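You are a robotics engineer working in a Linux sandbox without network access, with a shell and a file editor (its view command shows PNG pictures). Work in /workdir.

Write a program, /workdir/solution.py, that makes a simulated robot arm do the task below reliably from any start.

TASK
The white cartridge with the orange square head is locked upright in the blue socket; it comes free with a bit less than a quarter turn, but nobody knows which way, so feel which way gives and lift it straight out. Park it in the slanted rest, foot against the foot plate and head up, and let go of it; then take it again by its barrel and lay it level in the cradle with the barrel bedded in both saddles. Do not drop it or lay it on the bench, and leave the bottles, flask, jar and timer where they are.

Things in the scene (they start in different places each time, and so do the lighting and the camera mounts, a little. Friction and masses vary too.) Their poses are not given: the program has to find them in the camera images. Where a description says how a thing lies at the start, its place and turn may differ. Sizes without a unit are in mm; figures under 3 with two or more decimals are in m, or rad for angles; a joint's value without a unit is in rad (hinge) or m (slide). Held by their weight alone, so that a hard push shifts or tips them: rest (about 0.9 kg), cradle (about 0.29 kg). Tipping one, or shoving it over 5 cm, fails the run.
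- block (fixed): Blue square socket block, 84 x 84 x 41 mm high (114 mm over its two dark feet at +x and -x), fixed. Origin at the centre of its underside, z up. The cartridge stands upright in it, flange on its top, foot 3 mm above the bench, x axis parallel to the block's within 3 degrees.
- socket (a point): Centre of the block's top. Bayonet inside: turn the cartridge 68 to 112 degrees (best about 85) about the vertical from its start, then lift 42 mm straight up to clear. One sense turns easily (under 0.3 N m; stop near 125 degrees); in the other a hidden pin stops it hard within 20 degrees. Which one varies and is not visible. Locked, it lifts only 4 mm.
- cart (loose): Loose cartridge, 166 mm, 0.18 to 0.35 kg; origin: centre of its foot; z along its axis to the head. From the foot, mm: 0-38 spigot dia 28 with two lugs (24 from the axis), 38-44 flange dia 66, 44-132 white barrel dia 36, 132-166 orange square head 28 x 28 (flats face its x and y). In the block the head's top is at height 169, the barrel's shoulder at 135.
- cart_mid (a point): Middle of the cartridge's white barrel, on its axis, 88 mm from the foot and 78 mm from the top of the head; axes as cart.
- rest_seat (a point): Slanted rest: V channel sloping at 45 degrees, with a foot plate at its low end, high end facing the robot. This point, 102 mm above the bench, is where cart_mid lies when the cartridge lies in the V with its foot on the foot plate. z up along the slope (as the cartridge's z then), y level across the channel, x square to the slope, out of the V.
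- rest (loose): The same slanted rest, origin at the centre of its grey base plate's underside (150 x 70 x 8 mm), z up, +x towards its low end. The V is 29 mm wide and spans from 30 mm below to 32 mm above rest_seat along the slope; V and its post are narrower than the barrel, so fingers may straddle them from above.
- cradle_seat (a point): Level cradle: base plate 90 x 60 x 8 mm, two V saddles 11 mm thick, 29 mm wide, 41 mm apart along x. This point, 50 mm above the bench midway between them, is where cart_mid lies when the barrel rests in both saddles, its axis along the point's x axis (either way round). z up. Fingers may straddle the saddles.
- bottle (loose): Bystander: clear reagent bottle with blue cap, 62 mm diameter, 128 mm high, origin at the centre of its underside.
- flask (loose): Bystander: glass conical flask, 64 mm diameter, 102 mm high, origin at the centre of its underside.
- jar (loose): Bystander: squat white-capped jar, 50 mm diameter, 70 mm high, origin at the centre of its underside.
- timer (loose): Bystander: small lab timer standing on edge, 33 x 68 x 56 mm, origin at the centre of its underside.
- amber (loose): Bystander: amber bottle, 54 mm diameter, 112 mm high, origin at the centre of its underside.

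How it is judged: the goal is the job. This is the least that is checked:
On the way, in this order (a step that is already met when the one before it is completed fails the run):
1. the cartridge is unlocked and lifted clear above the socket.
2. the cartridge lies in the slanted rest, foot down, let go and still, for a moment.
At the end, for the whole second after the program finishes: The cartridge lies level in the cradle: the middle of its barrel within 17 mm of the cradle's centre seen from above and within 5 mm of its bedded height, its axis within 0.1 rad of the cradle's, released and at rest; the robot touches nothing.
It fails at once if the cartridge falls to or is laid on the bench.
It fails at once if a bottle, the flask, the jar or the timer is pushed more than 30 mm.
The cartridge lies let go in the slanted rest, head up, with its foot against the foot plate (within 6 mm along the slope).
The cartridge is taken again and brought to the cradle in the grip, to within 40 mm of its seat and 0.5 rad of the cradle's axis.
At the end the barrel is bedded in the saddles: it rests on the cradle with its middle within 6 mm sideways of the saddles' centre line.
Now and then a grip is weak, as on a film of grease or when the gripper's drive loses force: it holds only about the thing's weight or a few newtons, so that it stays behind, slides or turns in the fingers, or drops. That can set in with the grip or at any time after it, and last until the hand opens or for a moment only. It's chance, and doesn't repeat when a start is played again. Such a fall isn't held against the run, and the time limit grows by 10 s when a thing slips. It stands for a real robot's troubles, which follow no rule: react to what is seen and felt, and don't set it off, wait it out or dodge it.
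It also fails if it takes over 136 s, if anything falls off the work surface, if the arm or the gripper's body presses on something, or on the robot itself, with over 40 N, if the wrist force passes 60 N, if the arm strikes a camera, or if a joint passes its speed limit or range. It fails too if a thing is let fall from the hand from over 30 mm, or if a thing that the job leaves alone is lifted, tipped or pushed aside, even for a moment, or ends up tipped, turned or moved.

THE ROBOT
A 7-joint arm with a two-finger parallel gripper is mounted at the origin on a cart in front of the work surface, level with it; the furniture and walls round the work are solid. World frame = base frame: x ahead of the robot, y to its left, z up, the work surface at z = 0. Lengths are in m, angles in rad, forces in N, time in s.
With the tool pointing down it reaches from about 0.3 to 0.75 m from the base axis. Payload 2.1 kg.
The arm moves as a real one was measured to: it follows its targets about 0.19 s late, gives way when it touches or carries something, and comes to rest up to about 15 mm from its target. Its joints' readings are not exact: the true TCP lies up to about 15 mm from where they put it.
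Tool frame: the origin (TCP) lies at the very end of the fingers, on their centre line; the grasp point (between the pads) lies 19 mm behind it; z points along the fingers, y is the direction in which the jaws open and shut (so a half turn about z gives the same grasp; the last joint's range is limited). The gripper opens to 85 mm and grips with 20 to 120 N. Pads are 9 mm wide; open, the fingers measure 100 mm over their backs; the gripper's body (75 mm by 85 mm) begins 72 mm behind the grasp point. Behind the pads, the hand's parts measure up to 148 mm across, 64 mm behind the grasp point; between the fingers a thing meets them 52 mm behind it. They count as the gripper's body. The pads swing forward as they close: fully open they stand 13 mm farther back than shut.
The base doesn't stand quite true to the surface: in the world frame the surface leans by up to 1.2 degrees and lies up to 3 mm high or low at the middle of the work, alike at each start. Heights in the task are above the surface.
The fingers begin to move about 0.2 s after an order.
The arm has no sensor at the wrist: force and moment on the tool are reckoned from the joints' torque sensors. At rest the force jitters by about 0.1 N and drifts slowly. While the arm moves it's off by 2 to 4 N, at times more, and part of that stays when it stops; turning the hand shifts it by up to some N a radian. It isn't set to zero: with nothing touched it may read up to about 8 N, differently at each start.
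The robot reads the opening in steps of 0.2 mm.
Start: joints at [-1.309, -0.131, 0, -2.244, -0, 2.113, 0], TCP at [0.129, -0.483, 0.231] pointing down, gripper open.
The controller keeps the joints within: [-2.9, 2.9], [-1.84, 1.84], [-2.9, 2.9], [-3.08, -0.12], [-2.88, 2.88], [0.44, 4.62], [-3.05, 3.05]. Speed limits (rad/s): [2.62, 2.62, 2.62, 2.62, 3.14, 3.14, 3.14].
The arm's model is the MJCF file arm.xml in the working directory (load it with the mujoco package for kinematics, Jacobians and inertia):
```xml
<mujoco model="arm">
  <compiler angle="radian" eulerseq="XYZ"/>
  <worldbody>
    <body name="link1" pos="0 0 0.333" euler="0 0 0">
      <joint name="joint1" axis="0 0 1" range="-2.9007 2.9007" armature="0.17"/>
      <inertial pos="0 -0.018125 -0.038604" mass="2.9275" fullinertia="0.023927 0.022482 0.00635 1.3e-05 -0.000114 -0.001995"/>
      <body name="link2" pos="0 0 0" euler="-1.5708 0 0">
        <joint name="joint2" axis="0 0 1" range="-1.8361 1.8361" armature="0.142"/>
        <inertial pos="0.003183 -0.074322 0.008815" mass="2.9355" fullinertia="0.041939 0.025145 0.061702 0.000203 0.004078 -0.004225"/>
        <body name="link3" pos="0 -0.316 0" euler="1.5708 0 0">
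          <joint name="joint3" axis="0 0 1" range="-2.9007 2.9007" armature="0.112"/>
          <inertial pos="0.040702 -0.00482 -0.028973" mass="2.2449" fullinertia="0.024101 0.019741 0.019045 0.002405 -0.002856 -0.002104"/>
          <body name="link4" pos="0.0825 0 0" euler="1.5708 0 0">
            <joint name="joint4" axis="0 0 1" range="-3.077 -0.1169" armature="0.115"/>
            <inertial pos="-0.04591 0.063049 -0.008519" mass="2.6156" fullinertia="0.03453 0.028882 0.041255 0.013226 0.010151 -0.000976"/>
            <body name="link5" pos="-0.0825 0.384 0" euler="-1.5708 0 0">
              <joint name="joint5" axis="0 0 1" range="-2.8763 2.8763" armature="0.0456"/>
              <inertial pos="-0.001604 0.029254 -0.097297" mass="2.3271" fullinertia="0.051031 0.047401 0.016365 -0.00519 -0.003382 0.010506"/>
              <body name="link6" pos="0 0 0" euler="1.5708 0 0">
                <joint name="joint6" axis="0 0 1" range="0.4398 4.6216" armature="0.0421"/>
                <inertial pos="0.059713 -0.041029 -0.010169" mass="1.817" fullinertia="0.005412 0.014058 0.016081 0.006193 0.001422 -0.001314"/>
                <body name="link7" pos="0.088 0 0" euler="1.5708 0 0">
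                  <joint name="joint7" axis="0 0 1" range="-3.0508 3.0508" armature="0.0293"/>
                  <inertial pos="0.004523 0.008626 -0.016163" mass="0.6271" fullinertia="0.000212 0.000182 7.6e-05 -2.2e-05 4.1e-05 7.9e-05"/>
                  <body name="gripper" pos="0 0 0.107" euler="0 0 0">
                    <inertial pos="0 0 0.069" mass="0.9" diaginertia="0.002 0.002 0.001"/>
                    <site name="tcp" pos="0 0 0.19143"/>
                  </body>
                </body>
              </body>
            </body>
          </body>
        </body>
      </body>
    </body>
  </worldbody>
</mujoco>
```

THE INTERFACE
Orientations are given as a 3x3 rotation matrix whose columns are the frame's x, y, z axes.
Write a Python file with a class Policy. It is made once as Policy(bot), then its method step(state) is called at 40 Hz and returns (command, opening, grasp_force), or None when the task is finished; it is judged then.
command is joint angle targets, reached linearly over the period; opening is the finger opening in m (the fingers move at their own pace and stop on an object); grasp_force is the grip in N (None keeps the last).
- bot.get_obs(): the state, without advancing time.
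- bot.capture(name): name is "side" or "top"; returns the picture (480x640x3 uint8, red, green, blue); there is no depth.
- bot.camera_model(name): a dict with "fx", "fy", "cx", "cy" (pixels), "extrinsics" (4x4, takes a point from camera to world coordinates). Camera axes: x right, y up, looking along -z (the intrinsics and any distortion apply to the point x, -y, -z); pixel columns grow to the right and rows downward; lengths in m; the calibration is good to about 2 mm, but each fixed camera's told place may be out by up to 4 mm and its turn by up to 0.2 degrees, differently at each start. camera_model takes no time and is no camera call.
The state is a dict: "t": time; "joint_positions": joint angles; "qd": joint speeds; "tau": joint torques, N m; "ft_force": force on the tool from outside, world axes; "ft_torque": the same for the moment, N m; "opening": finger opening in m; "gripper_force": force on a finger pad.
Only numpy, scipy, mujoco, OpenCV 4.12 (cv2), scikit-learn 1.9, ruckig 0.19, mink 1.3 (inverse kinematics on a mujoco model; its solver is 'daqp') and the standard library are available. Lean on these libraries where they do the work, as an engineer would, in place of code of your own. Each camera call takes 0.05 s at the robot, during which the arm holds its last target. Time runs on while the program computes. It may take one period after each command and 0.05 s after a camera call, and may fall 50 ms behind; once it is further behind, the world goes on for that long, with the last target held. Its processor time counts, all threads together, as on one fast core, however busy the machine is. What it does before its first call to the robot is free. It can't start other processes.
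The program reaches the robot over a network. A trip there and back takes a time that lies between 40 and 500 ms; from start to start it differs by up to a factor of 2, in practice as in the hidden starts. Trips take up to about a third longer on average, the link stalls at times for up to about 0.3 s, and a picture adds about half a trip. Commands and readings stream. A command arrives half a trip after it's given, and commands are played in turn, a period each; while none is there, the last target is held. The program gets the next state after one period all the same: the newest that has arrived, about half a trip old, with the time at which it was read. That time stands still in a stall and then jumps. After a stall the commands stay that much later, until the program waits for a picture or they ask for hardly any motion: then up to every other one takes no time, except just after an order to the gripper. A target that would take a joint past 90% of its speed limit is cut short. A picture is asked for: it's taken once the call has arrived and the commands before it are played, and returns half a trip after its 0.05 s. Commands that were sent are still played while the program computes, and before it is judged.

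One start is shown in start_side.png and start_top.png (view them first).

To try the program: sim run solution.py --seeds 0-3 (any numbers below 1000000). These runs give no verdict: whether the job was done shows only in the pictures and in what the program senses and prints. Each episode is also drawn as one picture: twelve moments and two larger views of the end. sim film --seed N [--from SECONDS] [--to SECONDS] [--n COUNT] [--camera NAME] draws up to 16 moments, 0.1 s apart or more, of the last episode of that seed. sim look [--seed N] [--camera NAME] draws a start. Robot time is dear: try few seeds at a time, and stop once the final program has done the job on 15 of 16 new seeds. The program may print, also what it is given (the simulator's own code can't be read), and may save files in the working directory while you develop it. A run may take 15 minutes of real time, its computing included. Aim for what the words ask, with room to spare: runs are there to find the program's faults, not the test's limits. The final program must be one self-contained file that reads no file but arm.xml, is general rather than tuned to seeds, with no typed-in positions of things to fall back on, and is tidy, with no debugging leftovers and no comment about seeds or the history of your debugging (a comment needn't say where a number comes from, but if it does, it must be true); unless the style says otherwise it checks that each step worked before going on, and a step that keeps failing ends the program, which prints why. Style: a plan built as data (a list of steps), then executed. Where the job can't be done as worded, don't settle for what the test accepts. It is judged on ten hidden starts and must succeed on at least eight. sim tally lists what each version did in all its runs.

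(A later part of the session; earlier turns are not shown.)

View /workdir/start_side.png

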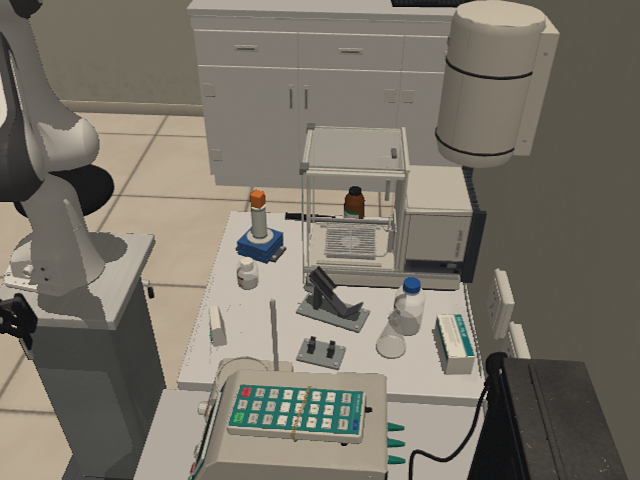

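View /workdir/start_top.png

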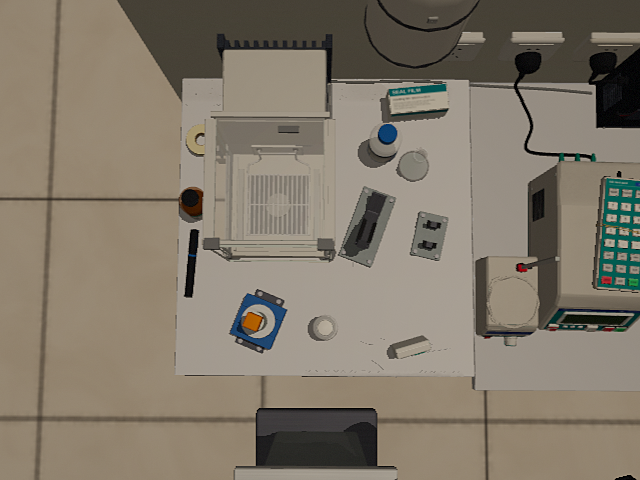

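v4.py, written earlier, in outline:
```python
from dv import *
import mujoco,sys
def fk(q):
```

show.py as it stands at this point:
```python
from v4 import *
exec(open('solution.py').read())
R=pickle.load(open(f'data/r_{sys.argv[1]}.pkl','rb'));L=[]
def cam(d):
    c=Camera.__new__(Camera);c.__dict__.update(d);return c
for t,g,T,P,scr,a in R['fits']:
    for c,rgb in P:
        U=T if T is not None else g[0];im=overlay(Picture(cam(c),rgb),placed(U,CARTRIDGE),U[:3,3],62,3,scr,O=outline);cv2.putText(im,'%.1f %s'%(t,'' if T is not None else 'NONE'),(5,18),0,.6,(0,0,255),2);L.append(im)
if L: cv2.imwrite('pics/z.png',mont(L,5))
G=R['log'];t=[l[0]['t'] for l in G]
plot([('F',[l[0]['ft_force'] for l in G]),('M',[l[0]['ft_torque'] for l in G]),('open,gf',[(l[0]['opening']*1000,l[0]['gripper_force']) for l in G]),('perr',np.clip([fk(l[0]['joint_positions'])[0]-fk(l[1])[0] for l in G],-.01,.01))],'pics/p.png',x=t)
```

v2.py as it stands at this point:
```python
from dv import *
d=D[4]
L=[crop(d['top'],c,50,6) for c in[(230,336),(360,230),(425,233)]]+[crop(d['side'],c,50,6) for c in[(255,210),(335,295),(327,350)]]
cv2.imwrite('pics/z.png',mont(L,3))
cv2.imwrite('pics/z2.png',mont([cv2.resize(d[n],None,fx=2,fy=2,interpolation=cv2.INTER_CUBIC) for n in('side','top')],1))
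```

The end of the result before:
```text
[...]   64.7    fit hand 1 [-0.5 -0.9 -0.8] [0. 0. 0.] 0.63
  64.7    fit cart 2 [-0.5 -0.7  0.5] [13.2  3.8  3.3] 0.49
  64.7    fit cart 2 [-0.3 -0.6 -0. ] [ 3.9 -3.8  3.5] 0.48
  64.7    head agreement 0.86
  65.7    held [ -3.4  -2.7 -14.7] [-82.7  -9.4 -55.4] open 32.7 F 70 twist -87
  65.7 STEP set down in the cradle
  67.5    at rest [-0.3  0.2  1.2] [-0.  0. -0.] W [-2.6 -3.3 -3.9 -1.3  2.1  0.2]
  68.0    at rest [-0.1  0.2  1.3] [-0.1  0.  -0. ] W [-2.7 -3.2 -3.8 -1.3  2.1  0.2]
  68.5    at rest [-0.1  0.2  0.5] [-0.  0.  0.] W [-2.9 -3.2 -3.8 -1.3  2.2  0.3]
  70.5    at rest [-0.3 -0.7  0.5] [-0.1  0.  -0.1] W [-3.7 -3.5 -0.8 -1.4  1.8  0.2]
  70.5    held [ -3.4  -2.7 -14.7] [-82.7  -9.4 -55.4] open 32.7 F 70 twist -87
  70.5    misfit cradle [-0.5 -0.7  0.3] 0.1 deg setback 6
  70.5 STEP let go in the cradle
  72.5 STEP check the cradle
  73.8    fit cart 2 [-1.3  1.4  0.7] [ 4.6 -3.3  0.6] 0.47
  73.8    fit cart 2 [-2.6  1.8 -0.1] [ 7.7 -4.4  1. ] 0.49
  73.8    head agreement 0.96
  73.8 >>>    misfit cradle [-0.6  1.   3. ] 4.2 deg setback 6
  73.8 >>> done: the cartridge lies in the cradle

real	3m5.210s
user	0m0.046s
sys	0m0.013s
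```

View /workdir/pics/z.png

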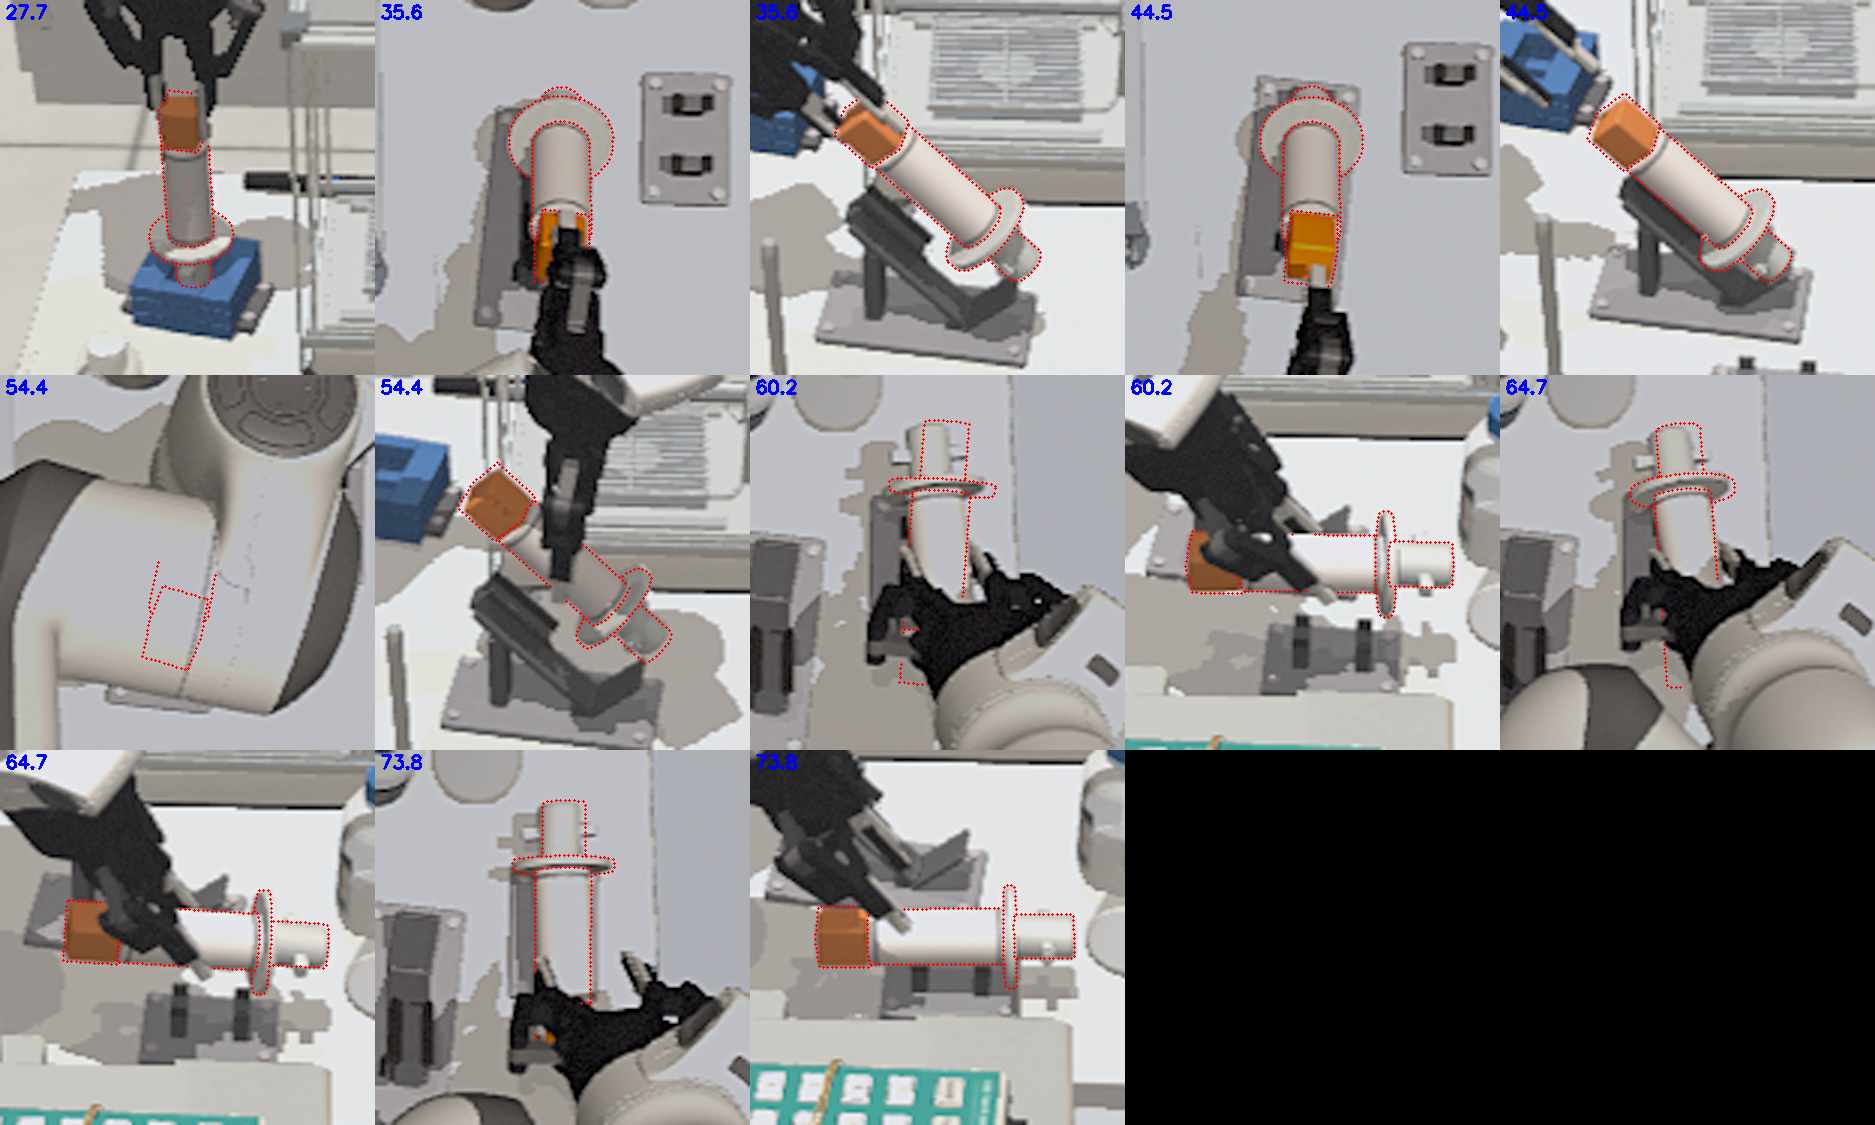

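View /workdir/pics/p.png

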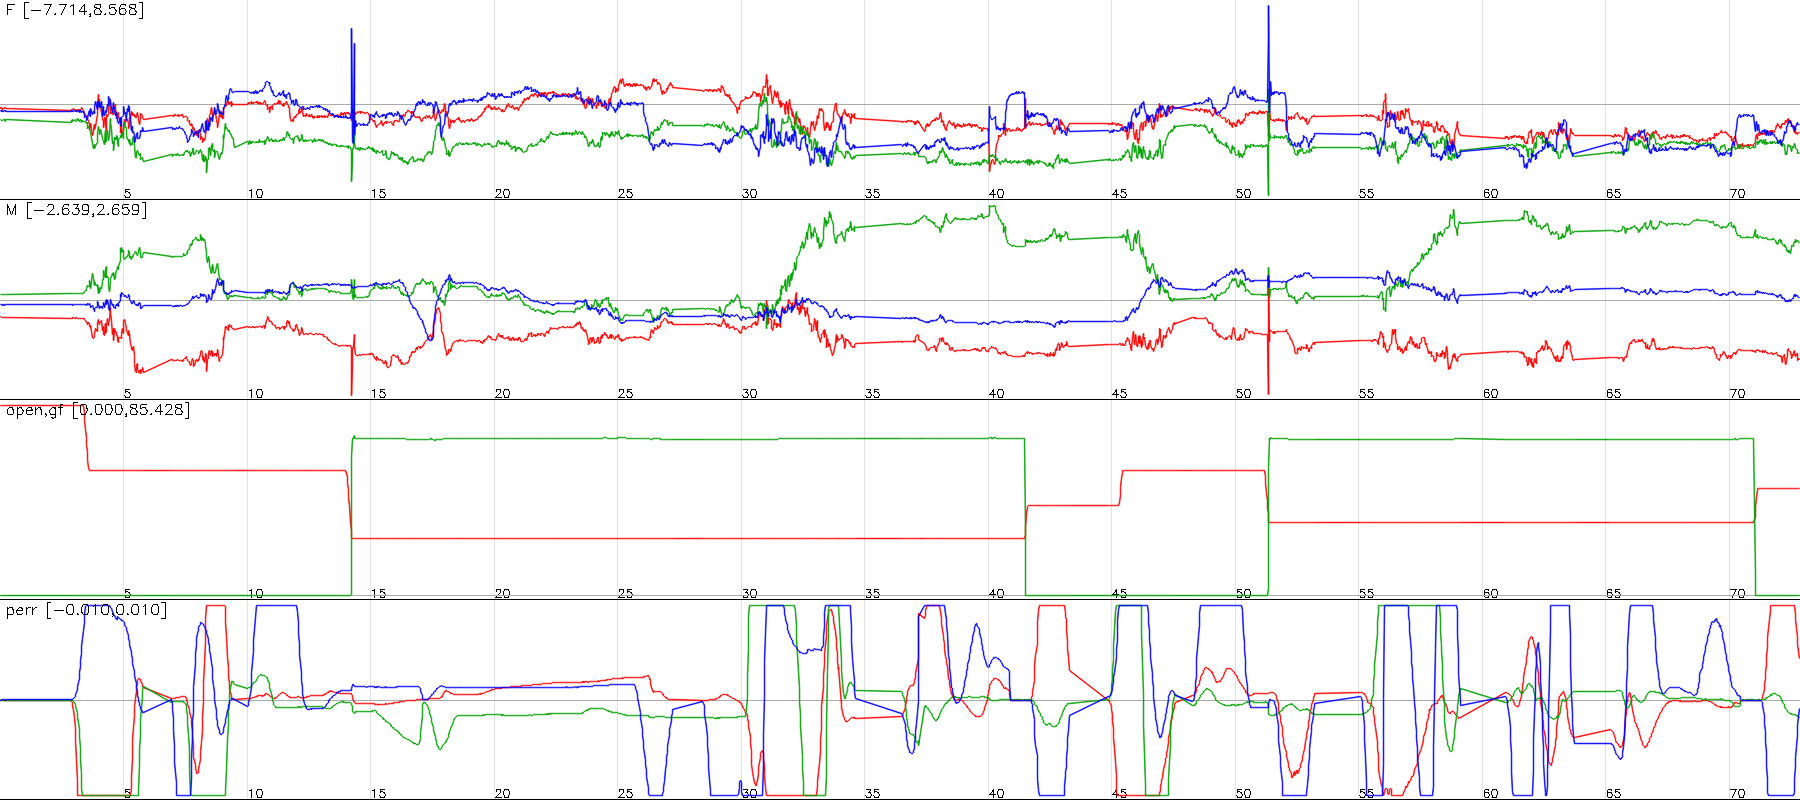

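```bash
cd /workdir; cat > v10.py <<'E'
from v4 import *
R=pickle.load(open('data/r_45868.pkl','rb'));G=[l for l in R['log'] if 13<l[0]['t']<28]
plot([('Mz,tau7',[(l[0]['ft_torque'][2],l[0]['tau'][6]) for l in G]),('q7',[(l[0]['joint_positions'][6],l[1][6]) for l in G])],'pics/p.png',x=[l[0]['t'] for l in G])
exec(open('solution.py').read())
L=[]
for k in(-1,):
  t,g,T,P,scr,a=R['fits'][k]
  for c,rgb in P:
    C=Camera.__new__(Camera);C.__dict__.update(c)
    for U in(T,g[0]):L.append(overlay(Picture(C,rgb),placed(U,CARTRIDGE),T[:3,3],52,8,scr,O=outline))
cv2.imwrite('pics/z.png',mont(L,2))
E
python v10.py
```

View /workdir/pics/z.png

View /workdir/pics/p.png

View /workdir/pics/film_15_5.png

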